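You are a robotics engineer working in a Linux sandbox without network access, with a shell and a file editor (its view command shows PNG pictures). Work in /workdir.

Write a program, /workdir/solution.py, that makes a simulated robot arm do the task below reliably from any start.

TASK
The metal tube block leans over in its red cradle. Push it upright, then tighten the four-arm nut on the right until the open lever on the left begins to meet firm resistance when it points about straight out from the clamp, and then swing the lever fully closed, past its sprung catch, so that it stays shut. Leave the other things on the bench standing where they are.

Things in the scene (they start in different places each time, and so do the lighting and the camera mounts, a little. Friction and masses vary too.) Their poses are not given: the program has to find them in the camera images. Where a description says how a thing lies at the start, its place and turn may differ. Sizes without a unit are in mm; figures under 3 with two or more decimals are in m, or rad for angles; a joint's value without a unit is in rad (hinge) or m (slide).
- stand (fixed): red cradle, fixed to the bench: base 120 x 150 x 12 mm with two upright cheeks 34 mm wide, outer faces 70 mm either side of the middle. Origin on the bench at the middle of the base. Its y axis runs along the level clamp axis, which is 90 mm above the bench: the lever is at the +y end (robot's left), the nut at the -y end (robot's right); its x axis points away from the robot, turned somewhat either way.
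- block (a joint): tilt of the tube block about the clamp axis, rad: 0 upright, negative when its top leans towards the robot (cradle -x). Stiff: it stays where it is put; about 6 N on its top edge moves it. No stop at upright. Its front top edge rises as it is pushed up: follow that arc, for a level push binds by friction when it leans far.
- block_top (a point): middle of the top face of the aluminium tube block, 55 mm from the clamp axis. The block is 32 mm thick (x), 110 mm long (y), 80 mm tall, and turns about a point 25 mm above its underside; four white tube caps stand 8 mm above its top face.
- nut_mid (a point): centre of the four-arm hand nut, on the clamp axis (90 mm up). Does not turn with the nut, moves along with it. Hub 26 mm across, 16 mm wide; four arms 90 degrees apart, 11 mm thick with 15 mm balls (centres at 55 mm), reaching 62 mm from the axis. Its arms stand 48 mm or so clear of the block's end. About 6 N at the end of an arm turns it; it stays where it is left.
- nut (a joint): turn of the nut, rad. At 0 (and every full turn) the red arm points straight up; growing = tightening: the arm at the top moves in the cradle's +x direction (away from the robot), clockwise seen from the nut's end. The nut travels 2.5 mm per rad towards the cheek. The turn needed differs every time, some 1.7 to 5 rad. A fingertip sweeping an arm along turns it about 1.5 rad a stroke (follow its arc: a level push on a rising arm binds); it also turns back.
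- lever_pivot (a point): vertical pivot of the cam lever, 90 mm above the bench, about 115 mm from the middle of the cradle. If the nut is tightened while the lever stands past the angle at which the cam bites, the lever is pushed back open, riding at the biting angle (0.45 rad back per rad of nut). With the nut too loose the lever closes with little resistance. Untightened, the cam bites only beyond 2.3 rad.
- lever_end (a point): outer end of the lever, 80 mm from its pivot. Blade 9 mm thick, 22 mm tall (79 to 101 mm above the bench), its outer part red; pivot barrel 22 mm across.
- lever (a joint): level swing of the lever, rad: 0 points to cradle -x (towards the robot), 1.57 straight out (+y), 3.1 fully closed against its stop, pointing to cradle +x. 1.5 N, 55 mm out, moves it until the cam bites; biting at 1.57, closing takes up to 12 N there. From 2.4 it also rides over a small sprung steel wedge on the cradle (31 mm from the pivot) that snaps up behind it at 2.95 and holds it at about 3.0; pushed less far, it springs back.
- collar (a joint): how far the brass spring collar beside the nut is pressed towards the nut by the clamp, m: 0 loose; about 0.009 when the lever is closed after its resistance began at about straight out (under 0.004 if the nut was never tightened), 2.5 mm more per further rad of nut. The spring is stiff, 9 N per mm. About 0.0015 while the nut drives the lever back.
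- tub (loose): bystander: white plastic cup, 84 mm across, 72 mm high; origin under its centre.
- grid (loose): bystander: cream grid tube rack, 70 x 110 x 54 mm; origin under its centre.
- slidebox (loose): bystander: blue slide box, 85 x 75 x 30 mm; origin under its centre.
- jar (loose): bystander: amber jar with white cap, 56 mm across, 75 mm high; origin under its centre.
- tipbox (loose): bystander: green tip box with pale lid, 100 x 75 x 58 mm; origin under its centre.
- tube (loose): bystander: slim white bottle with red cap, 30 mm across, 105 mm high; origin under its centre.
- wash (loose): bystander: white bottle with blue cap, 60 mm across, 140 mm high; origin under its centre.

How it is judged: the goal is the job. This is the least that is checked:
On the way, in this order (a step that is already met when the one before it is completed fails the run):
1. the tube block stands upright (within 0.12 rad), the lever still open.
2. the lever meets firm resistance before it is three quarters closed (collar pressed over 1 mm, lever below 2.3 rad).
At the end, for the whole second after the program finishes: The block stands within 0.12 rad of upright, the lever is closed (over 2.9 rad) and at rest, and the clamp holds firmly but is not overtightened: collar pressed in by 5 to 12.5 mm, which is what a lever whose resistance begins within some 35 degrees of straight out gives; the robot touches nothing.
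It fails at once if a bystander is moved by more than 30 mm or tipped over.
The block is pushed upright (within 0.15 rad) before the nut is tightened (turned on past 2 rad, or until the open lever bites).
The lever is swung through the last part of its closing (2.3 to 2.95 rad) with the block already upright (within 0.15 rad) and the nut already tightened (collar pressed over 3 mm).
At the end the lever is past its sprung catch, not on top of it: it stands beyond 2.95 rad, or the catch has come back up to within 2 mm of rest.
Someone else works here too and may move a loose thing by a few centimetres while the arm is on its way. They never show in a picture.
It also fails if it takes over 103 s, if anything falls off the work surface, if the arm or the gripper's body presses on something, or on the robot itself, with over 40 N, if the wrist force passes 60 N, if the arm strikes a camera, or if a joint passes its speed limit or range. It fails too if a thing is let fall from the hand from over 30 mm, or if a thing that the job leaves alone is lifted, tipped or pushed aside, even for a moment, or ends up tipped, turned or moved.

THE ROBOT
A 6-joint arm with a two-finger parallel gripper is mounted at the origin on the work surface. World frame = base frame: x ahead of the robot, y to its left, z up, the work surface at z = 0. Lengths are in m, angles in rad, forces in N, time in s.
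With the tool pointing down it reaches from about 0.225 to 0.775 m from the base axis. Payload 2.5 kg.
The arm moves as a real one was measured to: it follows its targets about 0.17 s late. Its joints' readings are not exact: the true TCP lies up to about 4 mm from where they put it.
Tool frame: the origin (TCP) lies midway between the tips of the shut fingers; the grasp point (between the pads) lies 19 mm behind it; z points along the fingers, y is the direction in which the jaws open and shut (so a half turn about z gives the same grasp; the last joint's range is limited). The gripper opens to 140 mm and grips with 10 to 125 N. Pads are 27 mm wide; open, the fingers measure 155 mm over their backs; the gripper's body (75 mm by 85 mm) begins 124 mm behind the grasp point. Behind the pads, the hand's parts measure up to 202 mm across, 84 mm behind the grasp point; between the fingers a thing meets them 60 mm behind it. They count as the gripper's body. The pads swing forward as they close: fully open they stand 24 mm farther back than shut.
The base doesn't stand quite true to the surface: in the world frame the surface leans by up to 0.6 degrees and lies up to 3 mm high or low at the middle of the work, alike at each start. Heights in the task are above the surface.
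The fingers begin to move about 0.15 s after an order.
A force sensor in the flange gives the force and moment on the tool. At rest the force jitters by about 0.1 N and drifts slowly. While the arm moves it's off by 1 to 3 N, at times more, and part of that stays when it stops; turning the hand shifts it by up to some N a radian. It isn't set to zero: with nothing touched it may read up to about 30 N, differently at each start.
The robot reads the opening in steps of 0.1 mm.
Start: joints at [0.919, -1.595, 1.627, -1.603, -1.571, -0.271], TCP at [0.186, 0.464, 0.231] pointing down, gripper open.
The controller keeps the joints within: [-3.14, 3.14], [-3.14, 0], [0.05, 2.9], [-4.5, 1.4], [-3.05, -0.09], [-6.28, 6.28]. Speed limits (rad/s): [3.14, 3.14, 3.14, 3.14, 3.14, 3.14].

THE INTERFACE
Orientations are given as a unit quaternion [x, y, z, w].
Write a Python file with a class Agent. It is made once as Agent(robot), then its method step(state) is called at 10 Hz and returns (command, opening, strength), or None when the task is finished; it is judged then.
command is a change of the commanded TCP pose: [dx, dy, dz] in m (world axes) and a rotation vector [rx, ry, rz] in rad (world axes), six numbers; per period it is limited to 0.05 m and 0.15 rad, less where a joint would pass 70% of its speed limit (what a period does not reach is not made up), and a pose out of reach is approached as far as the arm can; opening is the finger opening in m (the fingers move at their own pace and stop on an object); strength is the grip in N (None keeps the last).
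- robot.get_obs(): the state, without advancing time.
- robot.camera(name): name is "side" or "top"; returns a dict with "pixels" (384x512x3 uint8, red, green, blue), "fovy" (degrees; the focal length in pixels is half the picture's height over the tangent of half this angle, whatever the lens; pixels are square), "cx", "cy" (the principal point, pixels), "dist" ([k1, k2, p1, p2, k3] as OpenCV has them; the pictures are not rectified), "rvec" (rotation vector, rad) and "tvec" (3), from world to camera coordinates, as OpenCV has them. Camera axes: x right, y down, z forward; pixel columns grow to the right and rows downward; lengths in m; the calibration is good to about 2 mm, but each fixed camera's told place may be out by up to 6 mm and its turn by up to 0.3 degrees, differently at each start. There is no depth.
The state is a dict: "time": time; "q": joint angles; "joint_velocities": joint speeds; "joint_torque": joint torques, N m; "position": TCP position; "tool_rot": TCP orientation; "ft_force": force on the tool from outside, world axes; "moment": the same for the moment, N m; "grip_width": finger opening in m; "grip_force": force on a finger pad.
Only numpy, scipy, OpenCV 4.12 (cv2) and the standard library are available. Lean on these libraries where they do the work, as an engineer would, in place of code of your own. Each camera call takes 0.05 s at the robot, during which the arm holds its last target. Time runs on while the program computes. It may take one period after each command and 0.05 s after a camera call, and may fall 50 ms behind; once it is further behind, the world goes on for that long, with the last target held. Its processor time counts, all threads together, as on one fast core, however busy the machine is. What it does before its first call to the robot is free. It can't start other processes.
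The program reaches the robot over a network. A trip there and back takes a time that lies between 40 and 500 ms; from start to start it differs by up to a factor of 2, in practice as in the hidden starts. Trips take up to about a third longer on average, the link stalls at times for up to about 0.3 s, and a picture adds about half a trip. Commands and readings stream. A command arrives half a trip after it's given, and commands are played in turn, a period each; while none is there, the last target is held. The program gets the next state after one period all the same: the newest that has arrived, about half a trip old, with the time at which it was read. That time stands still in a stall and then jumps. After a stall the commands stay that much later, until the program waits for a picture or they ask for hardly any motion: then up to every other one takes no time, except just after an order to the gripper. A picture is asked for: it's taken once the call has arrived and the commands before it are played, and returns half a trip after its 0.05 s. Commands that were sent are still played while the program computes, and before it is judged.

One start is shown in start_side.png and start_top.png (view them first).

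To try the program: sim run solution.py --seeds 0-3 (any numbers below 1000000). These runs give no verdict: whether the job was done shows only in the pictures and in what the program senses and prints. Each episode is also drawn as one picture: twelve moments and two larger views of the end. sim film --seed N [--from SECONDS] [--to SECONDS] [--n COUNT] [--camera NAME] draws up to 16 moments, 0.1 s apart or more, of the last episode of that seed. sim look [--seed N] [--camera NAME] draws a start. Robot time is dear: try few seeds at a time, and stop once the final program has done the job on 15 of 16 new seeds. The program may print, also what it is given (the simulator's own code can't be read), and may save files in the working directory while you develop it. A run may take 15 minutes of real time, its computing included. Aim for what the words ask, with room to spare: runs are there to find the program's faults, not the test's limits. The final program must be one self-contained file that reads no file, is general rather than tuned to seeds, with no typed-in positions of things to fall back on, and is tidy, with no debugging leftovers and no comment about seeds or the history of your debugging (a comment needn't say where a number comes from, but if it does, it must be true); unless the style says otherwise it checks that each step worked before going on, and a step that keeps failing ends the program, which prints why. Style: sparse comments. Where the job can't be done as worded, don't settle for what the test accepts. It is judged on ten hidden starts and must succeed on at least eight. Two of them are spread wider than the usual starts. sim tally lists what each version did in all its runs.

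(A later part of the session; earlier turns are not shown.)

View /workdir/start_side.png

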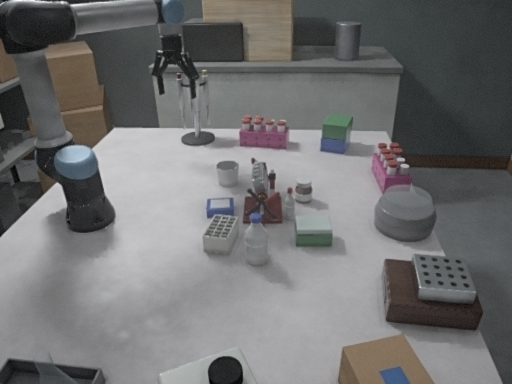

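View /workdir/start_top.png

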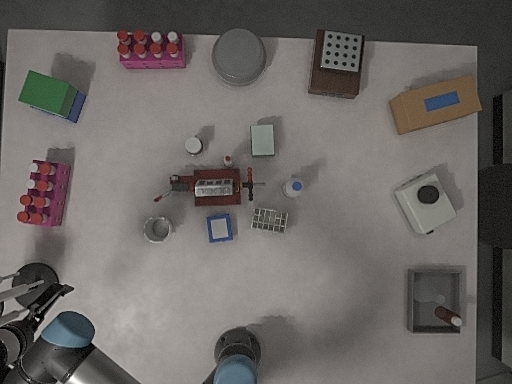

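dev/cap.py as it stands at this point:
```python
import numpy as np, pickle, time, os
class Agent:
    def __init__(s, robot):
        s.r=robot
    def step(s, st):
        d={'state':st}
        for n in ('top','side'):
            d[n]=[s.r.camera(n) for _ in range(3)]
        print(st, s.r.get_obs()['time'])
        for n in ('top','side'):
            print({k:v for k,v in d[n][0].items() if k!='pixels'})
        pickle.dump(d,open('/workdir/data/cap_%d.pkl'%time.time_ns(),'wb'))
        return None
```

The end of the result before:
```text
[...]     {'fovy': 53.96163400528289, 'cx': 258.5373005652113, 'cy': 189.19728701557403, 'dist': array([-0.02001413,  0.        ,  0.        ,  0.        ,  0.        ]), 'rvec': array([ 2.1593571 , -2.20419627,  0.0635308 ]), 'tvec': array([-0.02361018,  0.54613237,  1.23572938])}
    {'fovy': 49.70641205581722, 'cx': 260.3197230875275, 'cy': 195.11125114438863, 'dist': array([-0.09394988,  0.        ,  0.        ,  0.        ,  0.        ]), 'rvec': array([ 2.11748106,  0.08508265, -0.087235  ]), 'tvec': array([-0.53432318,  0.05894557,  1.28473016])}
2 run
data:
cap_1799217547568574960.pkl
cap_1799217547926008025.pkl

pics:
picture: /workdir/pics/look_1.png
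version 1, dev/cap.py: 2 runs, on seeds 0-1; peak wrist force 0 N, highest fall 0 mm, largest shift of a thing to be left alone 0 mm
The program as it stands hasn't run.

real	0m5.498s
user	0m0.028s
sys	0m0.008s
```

```bash
cd /workdir; sim run dev/cap.py --seeds 2-23 >/dev/null; ls data | wc -l; cat > dev/mont.py <<'E'
import pickle,glob,cv2,numpy as np
fs=sorted(glob.glob('data/cap_*.pkl'))
for i,f in enumerate(fs):
    import os; os.rename(f,'data/s%d.pkl'%i)
E
python3 dev/mont.py; cat > dev/mont.py <<'E'
import pickle,glob,cv2,numpy as np
for g in range(2):
  T=[];S=[]
  for i in range(12*g,12*g+12):
    d=pickle.load(open('data/s%d.pkl'%i,'rb'))
    t=np.mean([c['pixels'] for c in d['top']],0).astype('u1')[:,:,::-1]
    s=np.mean([c['pixels'] for c in d['side']],0).astype('u1')[:,:,::-1]
    t=cv2.resize(t[90:270,130:350],None,fx=2.2,fy=2.2,interpolation=cv2.INTER_CUBIC);cv2.putText(t,str(i),(5,25),0,1,(0,255,255),2);T.append(t)
    s=cv2.resize(s[130:280,180:360],None,fx=2.7,fy=2.7,interpolation=cv2.INTER_CUBIC);cv2.putText(s,str(i),(5,25),0,1,(0,255,255),2);S.append(s)
    c=d['top'][0];R=cv2.Rodrigues(c['rvec'])[0];c2=d['side'][0];R2=cv2.Rodrigues(c2['rvec'])[0]
    print(i,-R.T@c['tvec'],-R2.T@c2['tvec'])
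  for n,L in(('t',T),('s',S)):
    cv2.imwrite('/tmp/%s%d.png'%(n,g),np.vstack([np.hstack(L[k:k+4]) for k in (0,4,8)]))
E
python3 dev/mont.py
```

View /tmp/t0.png

View /tmp/s0.png

View /tmp/t1.png

View /tmp/s1.png

```text
24
0 [ 0.47733955 -0.05685254  1.24845927] [ 0.65473243 -1.02230996  0.68903715]
1 [ 0.4599442  -0.0464614   1.26969988] [ 0.6543749  -1.00810525  0.70357994]
2 [ 0.48443553 -0.04635714  1.27579266] [ 0.63428332 -0.99846291  0.69004429]
3 [ 0.4610177  -0.05959286  1.27297067] [ 0.67008337 -1.03537175  0.7178074 ]
4 [ 0.47140161 -0.02955199  1.27509463] [ 0.65076232 -1.00436083  0.7253887 ]
5 [ 0.46985085 -0.03454185  1.26081155] [ 0.63742867 -1.0114632   0.70908516]
6 [ 0.49702912 -0.06055875  1.26285519] [ 0.65495384 -1.02186164  0.70230201]
7 [ 0.45665668 -0.05575111  1.25365284] [ 0.63639865 -1.02674488  0.70953177]
8 [ 0.47033453 -0.04719699  1.27433142] [ 0.66796464 -1.00597377  0.71177915]
9 [ 0.49187525 -0.03796172  1.26548102] [ 0.6695301  -1.02098851  0.7275765 ]
10 [ 0.49680403 -0.05626588  1.27970719] [ 0.67200195 -1.00379638  0.72810757]
11 [ 0.46696077 -0.05469415  1.28014765] [ 0.66170049 -1.02475756  0.73153471]
12 [ 0.47949635 -0.03978702  1.26283713] [ 0.63790183 -1.00377297  0.72167799]
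13 [ 0.49426574 -0.04937606  1.2761338 ] [ 0.64141905 -1.01608024  0.71965684]
14 [ 0.49108537 -0.04686437  1.26701153] [ 0.64605847 -1.02561094  0.70705637]
15 [ 0.46739058 -0.04256124  1.27498351] [ 0.64967395 -1.01098292  0.71928715]
16 [ 0.47086465 -0.06917672  1.27161022] [ 0.6720897  -1.03355387  0.69468647]
17 [ 0.4979045  -0.03463981  1.25974563] [ 0.64997458 -1.03041577  0.69229047]
18 [ 0.49351132 -0.05415641  1.2684821 ] [ 0.65280814 -1.02264738  0.71391427]
19 [ 0.4806147  -0.06383347  1.27259578] [ 0.64334124 -1.01251436  0.72308171]
20 [ 0.49173073 -0.03023557  1.25953188] [ 0.64698235 -1.00895737  0.70690774]
21 [ 0.49235063 -0.0296799   1.27588051] [ 0.64338241 -1.03217935  0.69959668]
22 [ 0.46432721 -0.05853237  1.24685052] [ 0.65170332 -1.02160353  0.7105002 ]
23 [ 0.48275825 -0.04313839  1.28255189] [ 0.63906706 -1.02641518  0.71883277]
```

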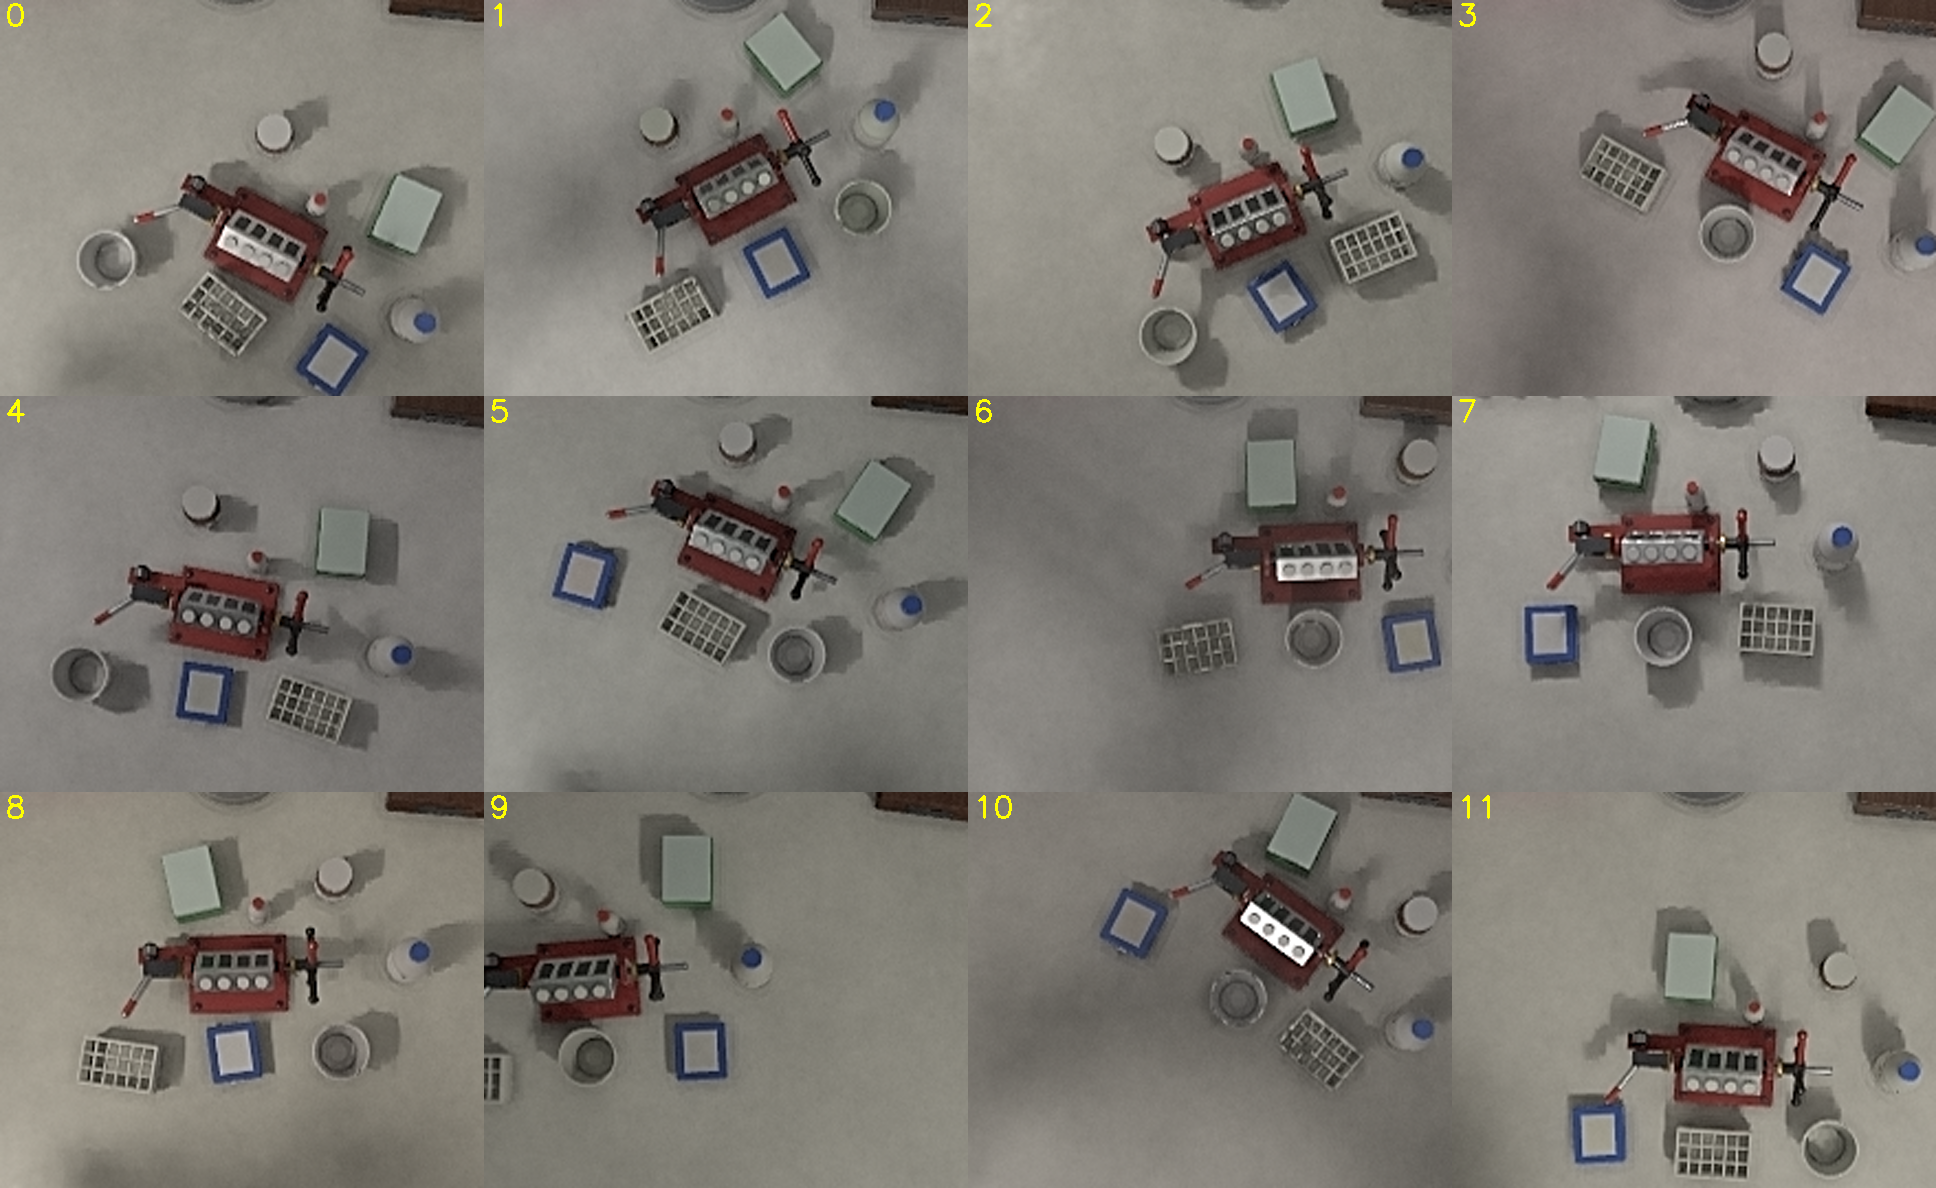

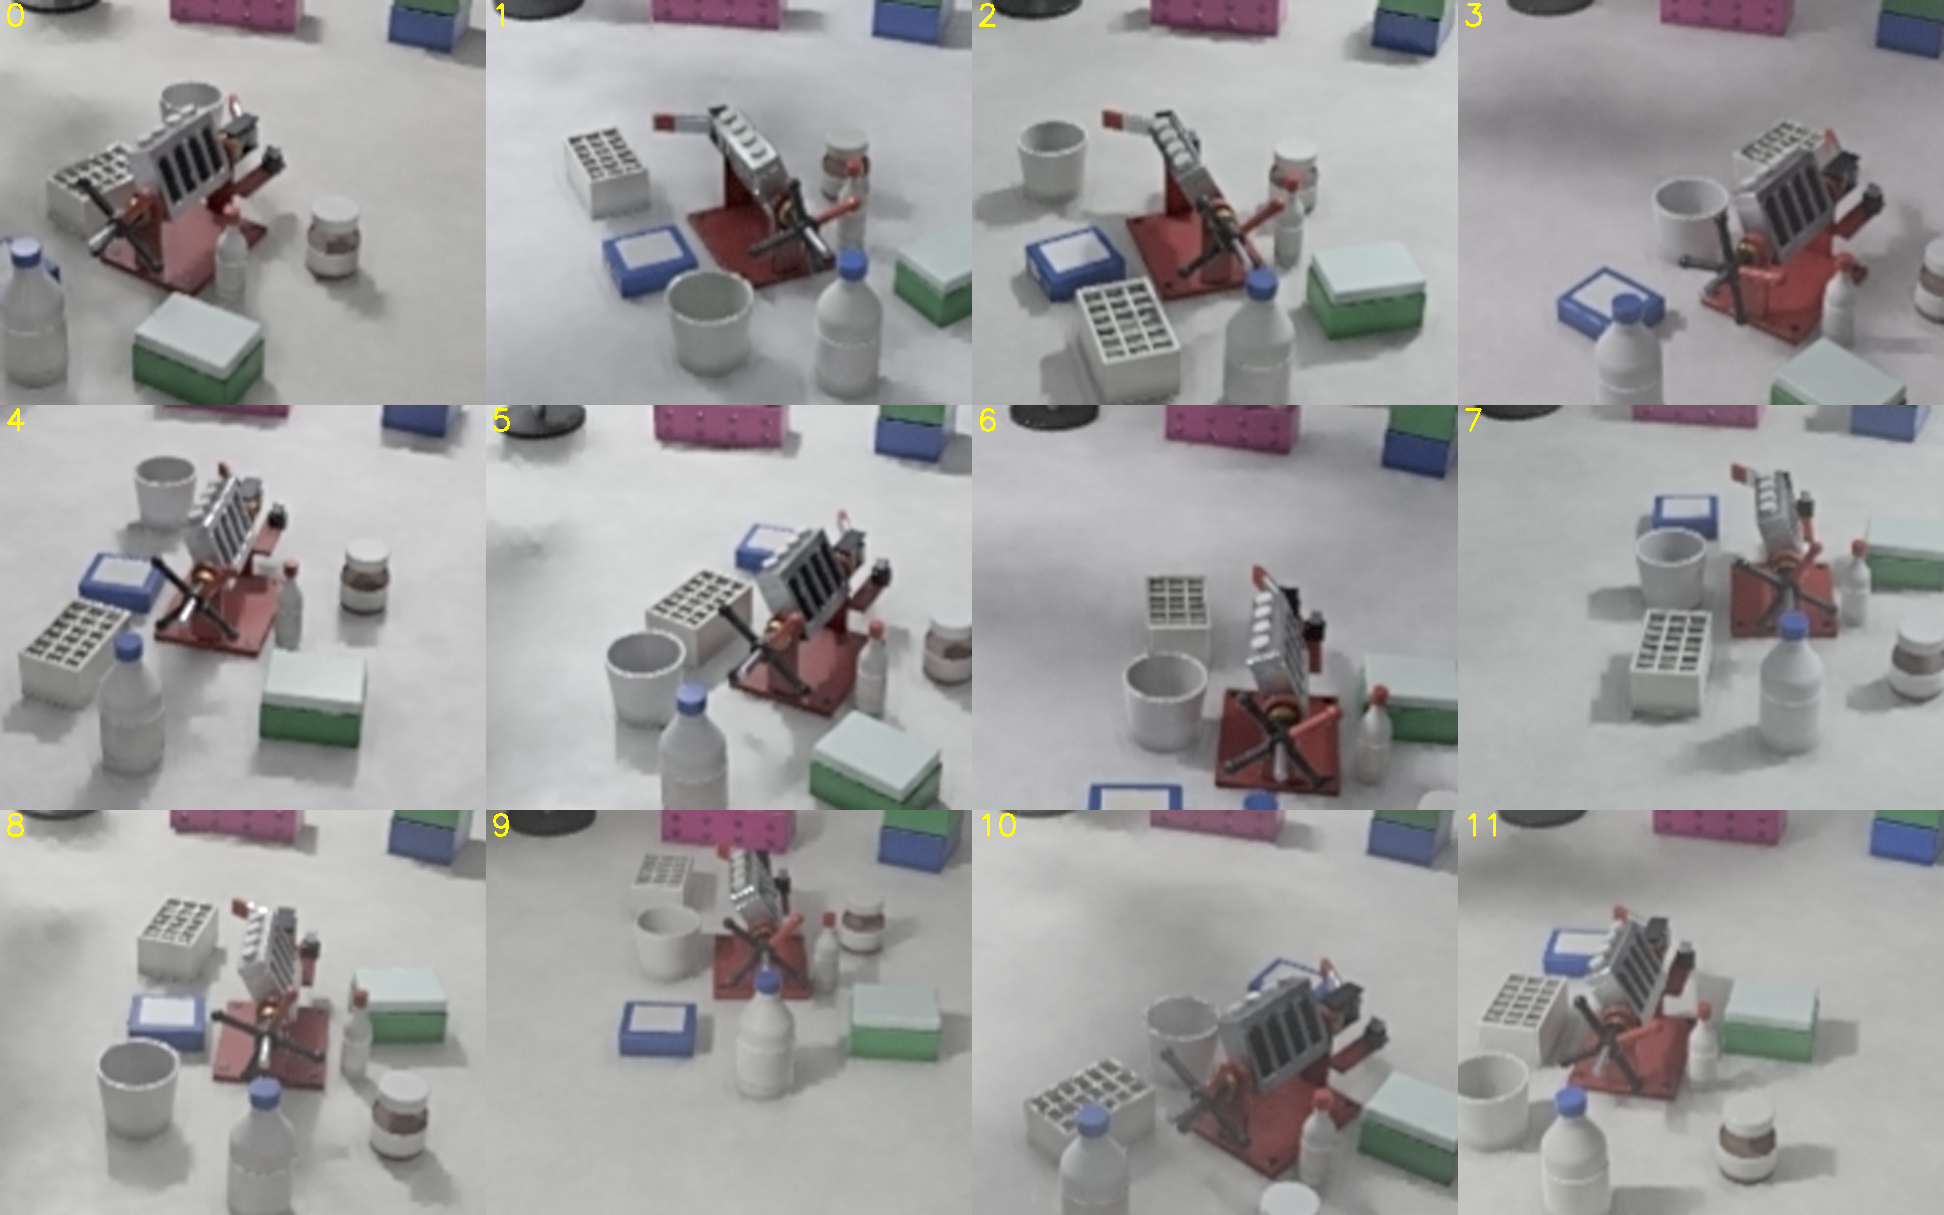

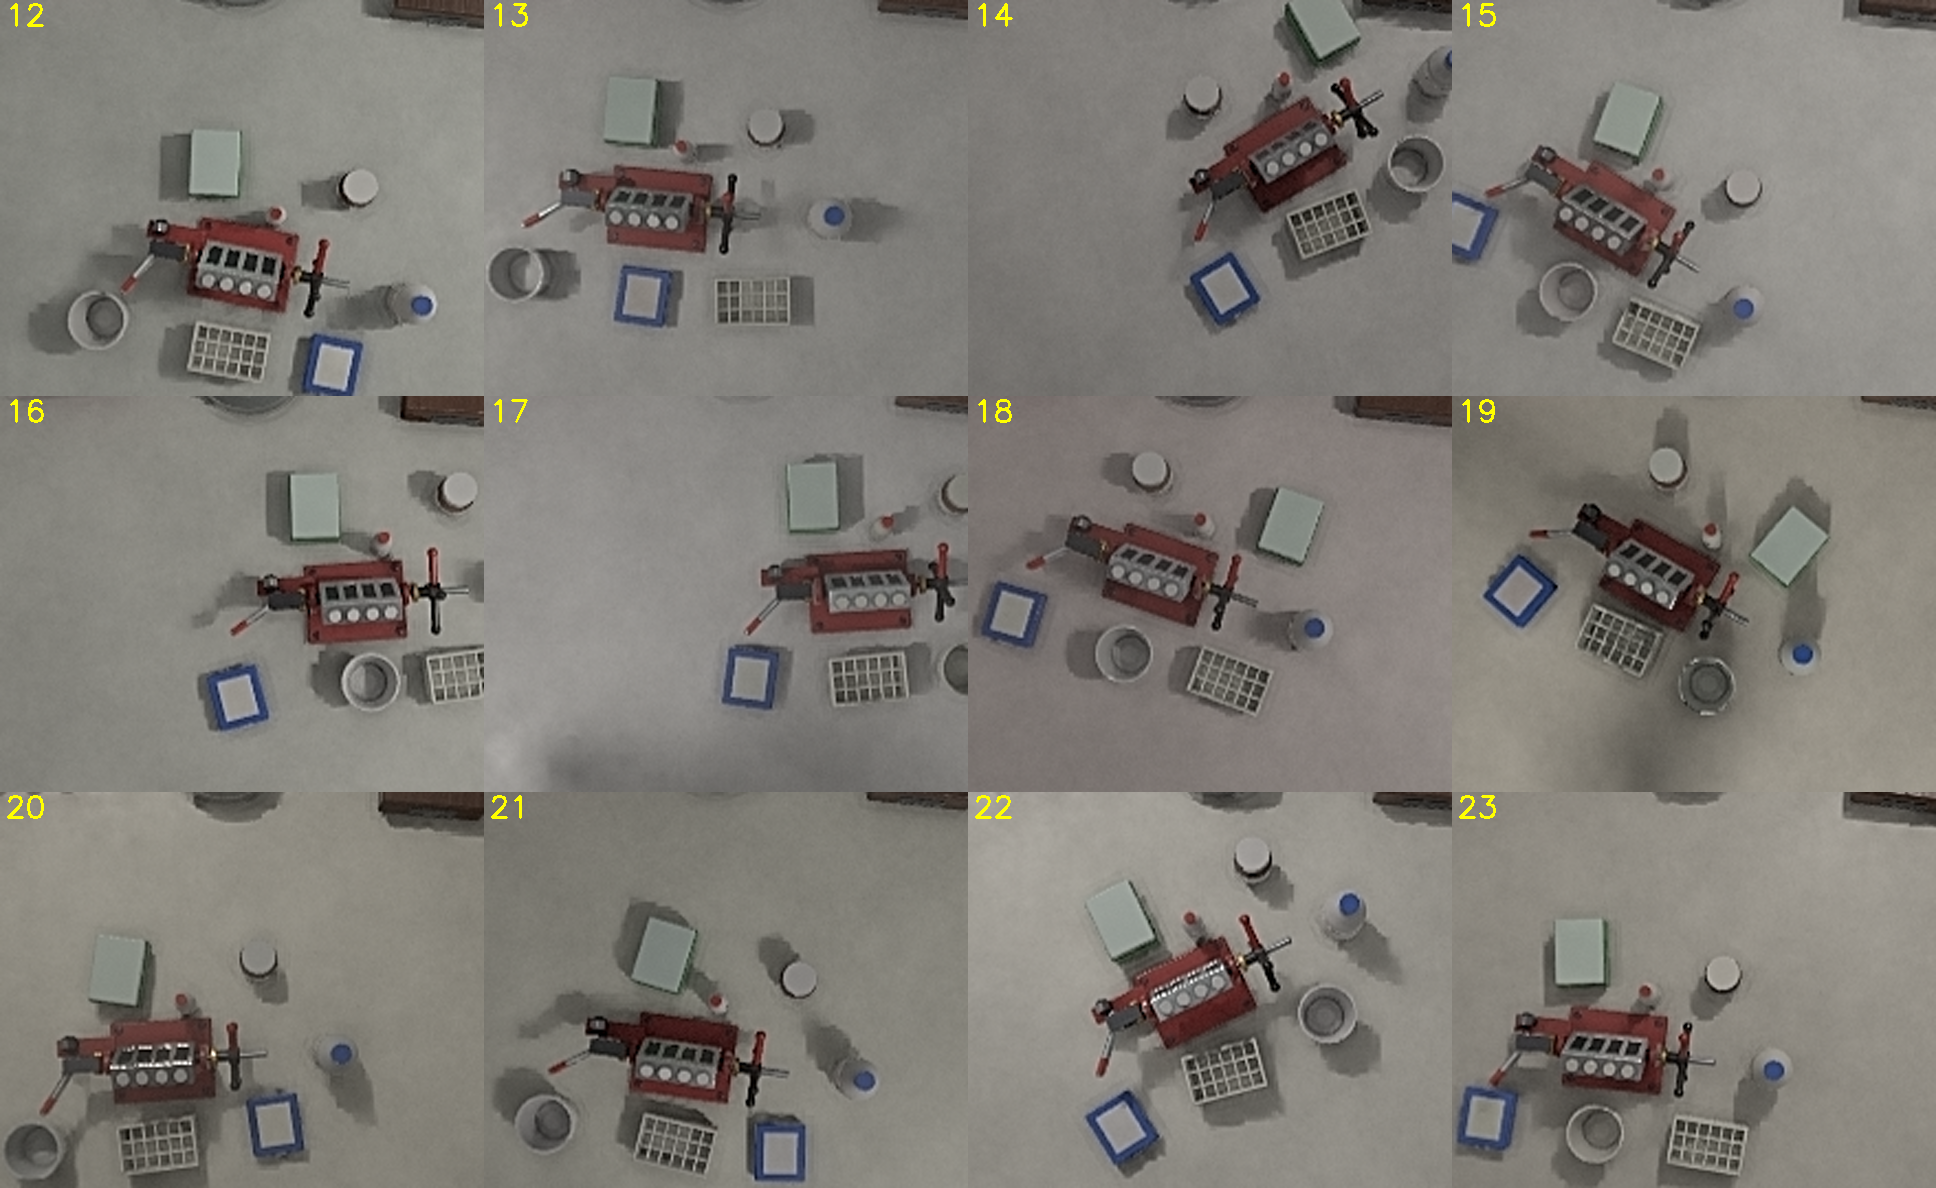

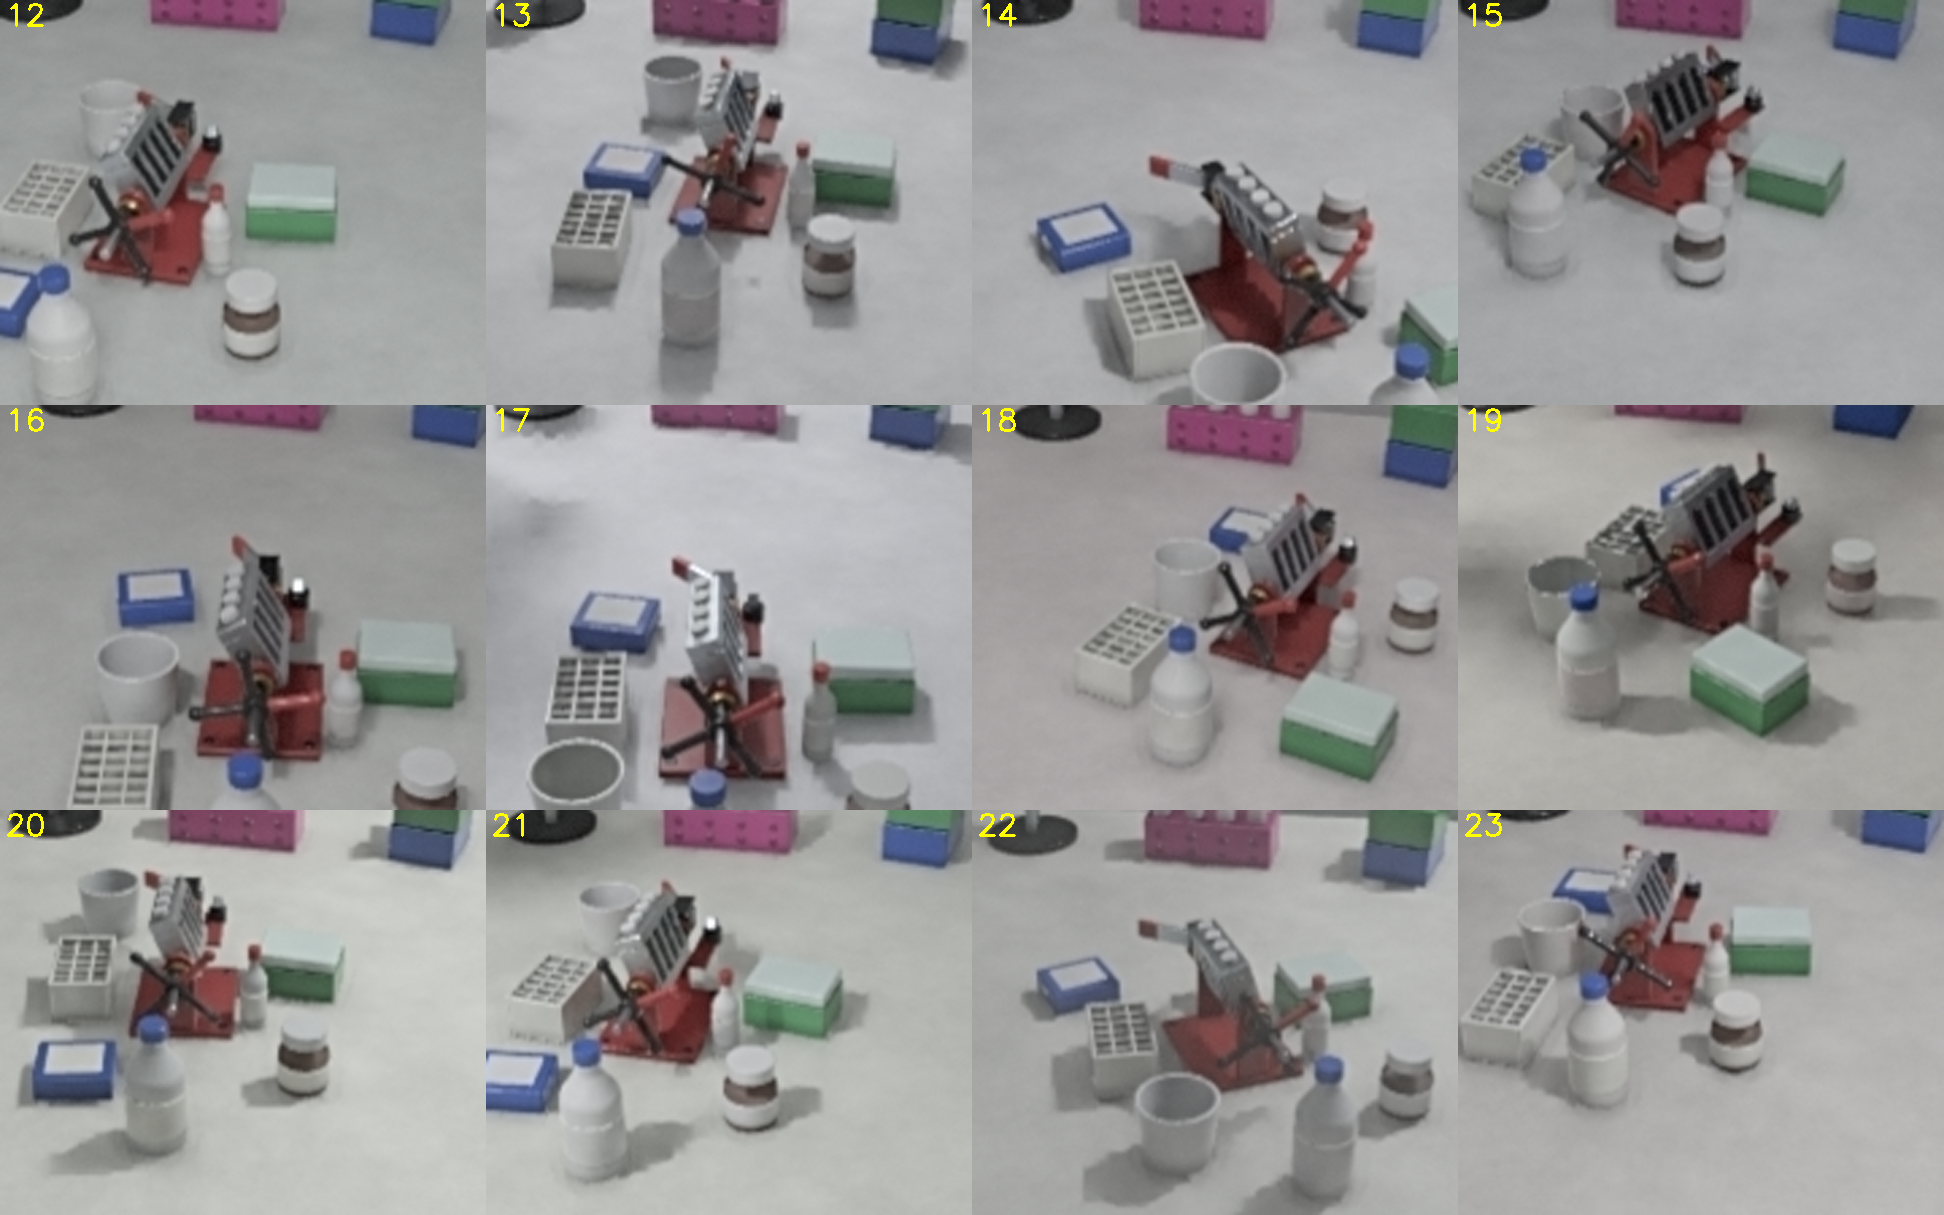

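```bash
cd /workdir; cat > dev/z.py <<'E'
import pickle,cv2,numpy as np
def im(i,n):
    d=pickle.load(open('data/s%d.pkl'%i,'rb'))
    return np.clip(np.mean([c['pixels'] for c in d[n]],0)[:,:,::-1]*1.3,0,255).astype('u1')
L=[]
for i,n,x,y in [(0,'side',205,160),(10,'side',245,180),(1,'side',235,160),(7,'top',165,115),(12,'top',180,168),(16,'top',225,140)]:
    w=90 if n=='side' else 120
    L.append(cv2.resize(im(i,n)[y:y+w,x:x+w],(660,660),interpolation=cv2.INTER_LANCZOS4))
cv2.imwrite('/tmp/a.png',np.vstack([np.hstack(L[:3]),np.hstack(L[3:])]))
print(cv2.imread('pics/look_1.png').shape)
E
python3 dev/z.py
```

View /tmp/a.png

View /workdir/pics/look_1.png

```text
(384, 512, 3)
```

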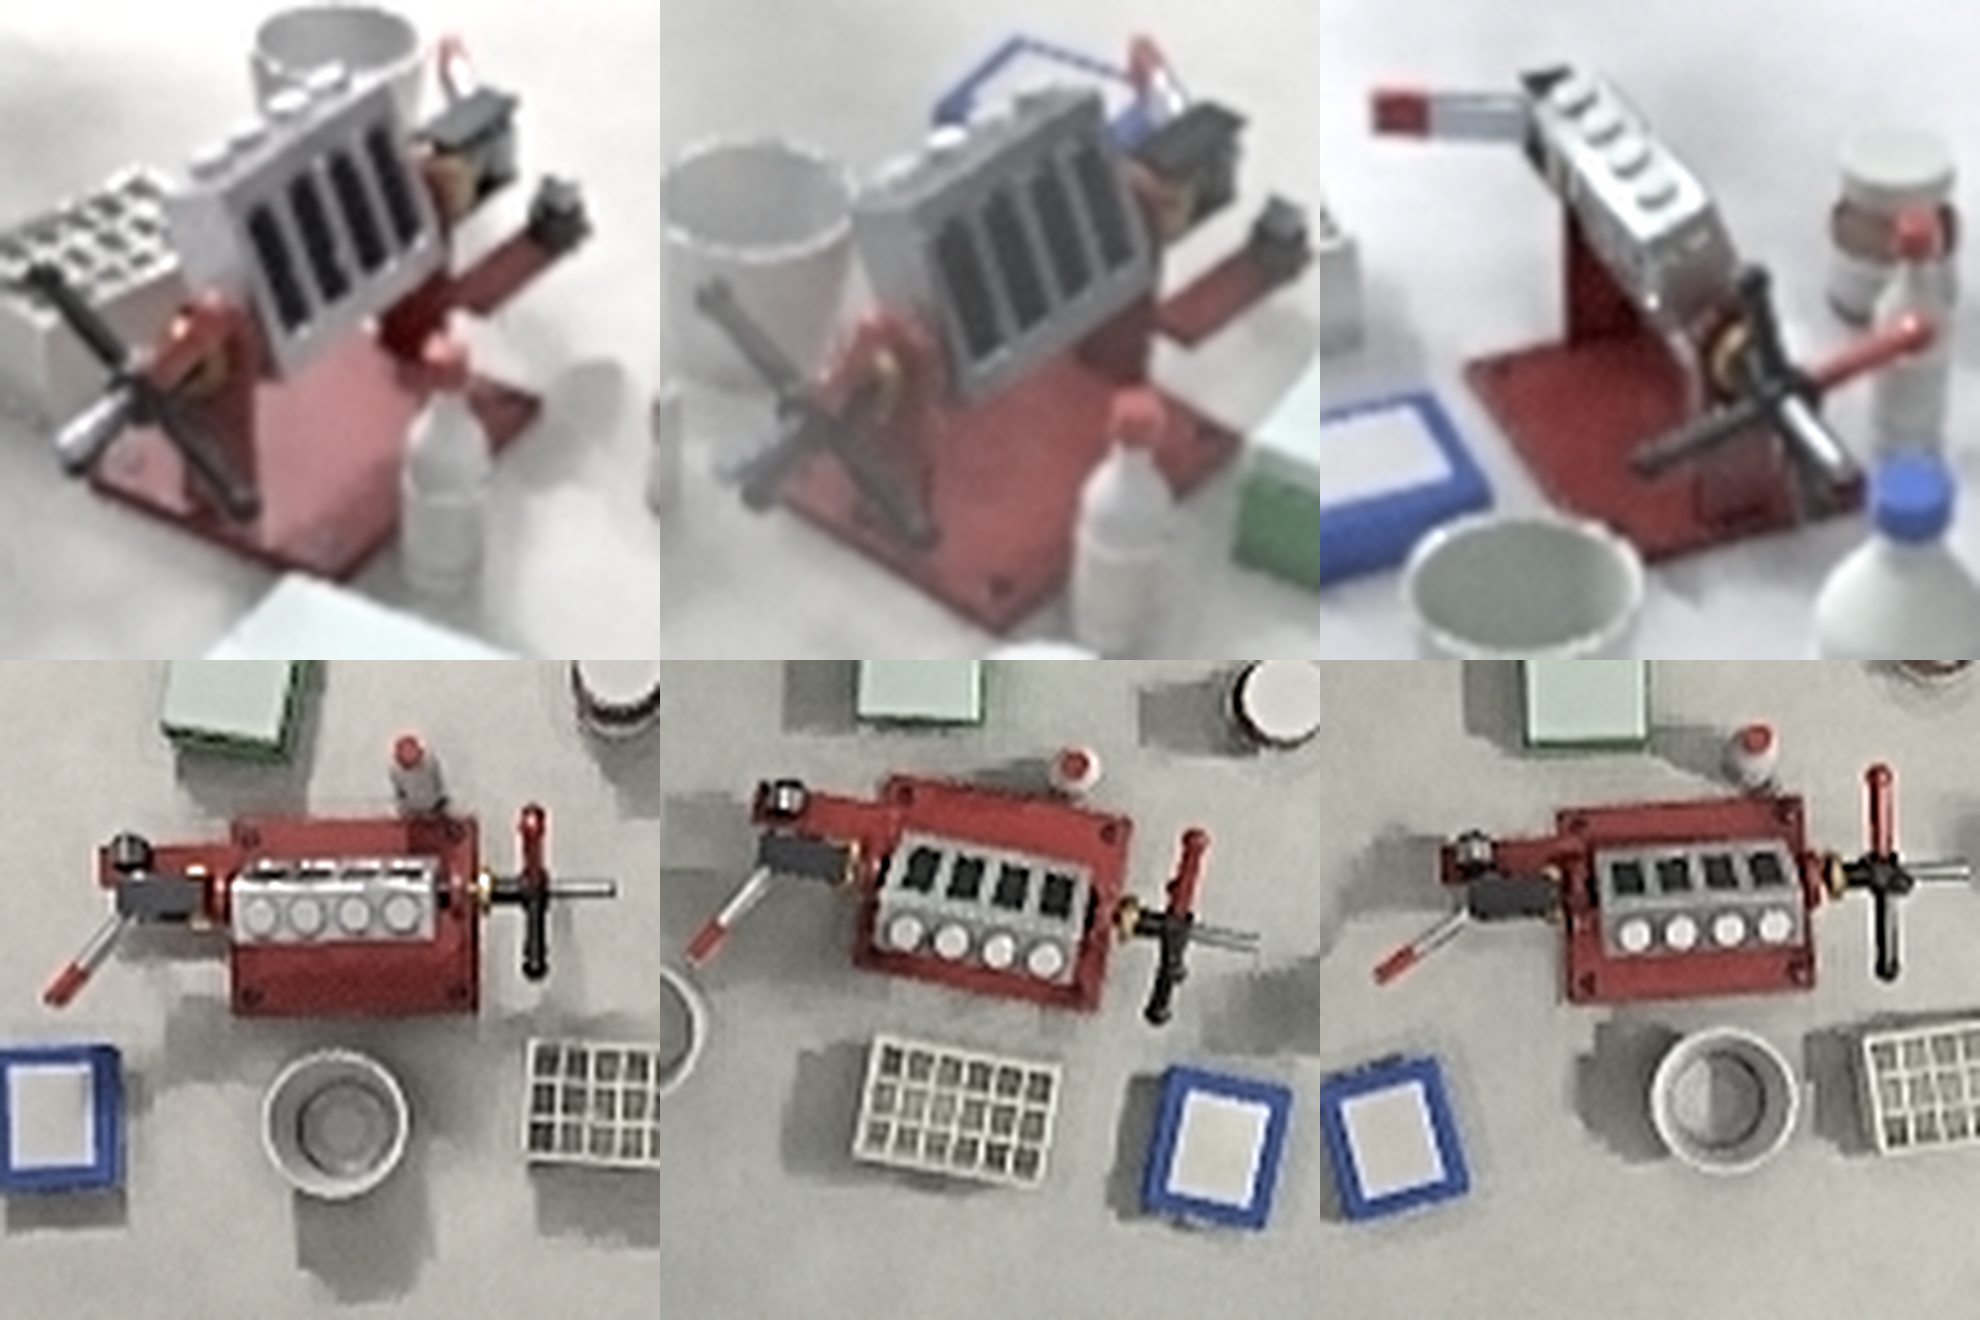

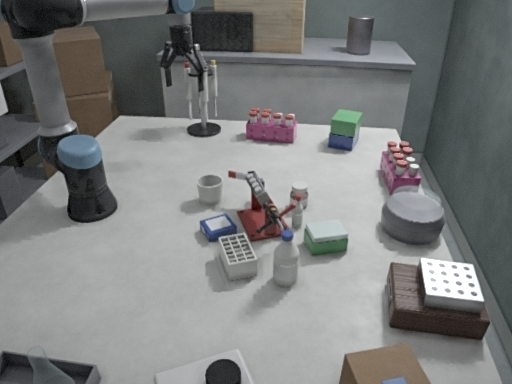

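```bash
cd /workdir; cat > dev/avg.py <<'E'
import pickle,cv2,numpy as np
from scipy.optimize import minimize
def proj(c,P):
    f=192/np.tan(np.radians(c['fovy'])/2);R=cv2.Rodrigues(c['rvec'])[0]
    Q=P@R.T+c['tvec'];u=Q[...,:2]/Q[...,2:];r=(u**2).sum(-1,keepdims=True)
    return u*(1+c['dist'][0]*r)*f+[c['cx'],c['cy']]
def W(p,P):
    c,s=np.cos(p[2]),np.sin(p[2]);return P@np.array([[c,s,0],[-s,c,0],[0,0,1]])+[p[0],p[1],0]
def samp(im,uv):
    uv=uv.astype('f4')
    if uv.ndim==2: uv=uv[None]
    return cv2.remap(im,uv,None,cv2.INTER_LINEAR)
def rim(d):
    t=np.linspace(-1,1,30)
    P=[(s*(.06+d),.07*a,.012) for s in(-1,1) for a in t]+[(.055*a,s*(.075+d),.012) for s in(-1,1) for a in t if abs(a)>.6]
    return np.array(P)
poses=[];acc={z:[] for z in(.012,.06,.09,.105)}
for i in range(24):
    d=pickle.load(open('data/s%d.pkl'%i,'rb'));c=d['top'][0]
    im=np.mean([k['pixels'] for k in d['top']],0).astype('f4')
    red=(im[...,0]-im[...,1])/(im.sum(2)+30)*3
    red=np.clip(red,0,.45)*(im[...,2]<im[...,1]+.3*(im[...,0]-im[...,1])+5);red=red.astype('f4')
    a,b=rim(-.003),rim(.003)
    g=np.stack(np.meshgrid(np.arange(.75,.3,-.004),np.arange(.35,-.35,-.004),[.012],indexing='ij'),-1)[:,:,0]
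    M=samp(red,proj(c,g));best=(-9,)
    for yaw in np.arange(-.9,.9,.05):
        k=np.zeros((61,61),'f4')
        for P,w in((rim(-.006),1),(rim(.006),-1)):
            q=np.round(30-W((0,0,yaw),P)[:,:2]/.004).astype(int);np.add.at(k,(q[:,0],q[:,1]),w)
        r=cv2.filter2D(M,-1,k);j=np.unravel_index(r.argmax(),r.shape)
        if r[j]>best[0]:best=(r[j],*g[j][:2],yaw)
    f=lambda p:-(samp(red,proj(c,W(p,a))).sum()-samp(red,proj(c,W(p,b))).sum())
    p0=np.array(best[1:]);p=minimize(f,p0,method='Nelder-Mead',options=dict(initial_simplex=p0+np.vstack([np.zeros(3),np.diag([.003,.003,.03])]))).x
    print(i,p.round(3));poses.append(p)
    for z in acc:
        g=np.stack(np.meshgrid(np.arange(.1,-.1,-.00025),np.arange(.22,-.22,-.00025),[z],indexing='ij'),-1)[:,:,0]
        acc[z].append(samp(im,proj(c,W(p,g))))
np.save('data/poses.npy',poses)
O=[]
for z in (.06,.1-.01):
    o=np.clip(np.mean(acc[z],0)[:,:,::-1]*1.6,0,255).astype('u1').copy()
    for y in range(-220,220,20):
        cv2.line(o,(880-4*y,0),(880-4*y,800),(255,200,0),1);cv2.putText(o,str(y),(882-4*y,15),0,.5,(0,255,255))
    for x in range(-100,100,20):
        cv2.line(o,(0,400-4*x),(1760,400-4*x),(255,200,0),1);cv2.putText(o,str(x),(0,398-4*x),0,.5,(0,255,255))
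    O.append(o)
cv2.imwrite('/tmp/a.png',np.vstack(O))
E
python3 dev/avg.py
```

View /tmp/a.png

```text
0 [ 0.513 -0.022 -0.486]
1 [0.593 0.013 0.467]
2 [ 0.533 -0.016  0.415]
3 [ 0.635 -0.073 -0.487]
4 [ 0.554  0.04  -0.178]
5 [ 0.641 -0.002 -0.429]
6 [ 0.63  -0.139  0.048]
7 [0.636 0.076 0.034]
8 [0.615 0.025 0.   ]
9 [0.585 0.214 0.11 ]
10 [ 0.644 -0.098 -0.613]
11 [ 0.463 -0.01  -0.062]
12 [ 0.479  0.015 -0.191]
13 [ 0.562  0.129 -0.113]
14 [ 0.62  -0.094  0.565]
15 [ 0.533  0.162 -0.523]
16 [ 0.575 -0.139  0.041]
17 [ 0.568 -0.155  0.078]
18 [ 0.617  0.091 -0.327]
19 [ 0.583  0.094 -0.483]
20 [0.49  0.127 0.03 ]
21 [ 0.46   0.065 -0.144]
22 [0.571 0.056 0.44 ]
23 [ 0.466  0.139 -0.092]
Traceback (most recent call last):
  File "/workdir/dev/avg.py", line 41, in <module>
    o=np.clip(np.mean(acc[z],0)[:,:,::-1]*1.6,0,255).astype('u1').copy()
                      ~~~^^^
KeyError: 0.09000000000000001
```

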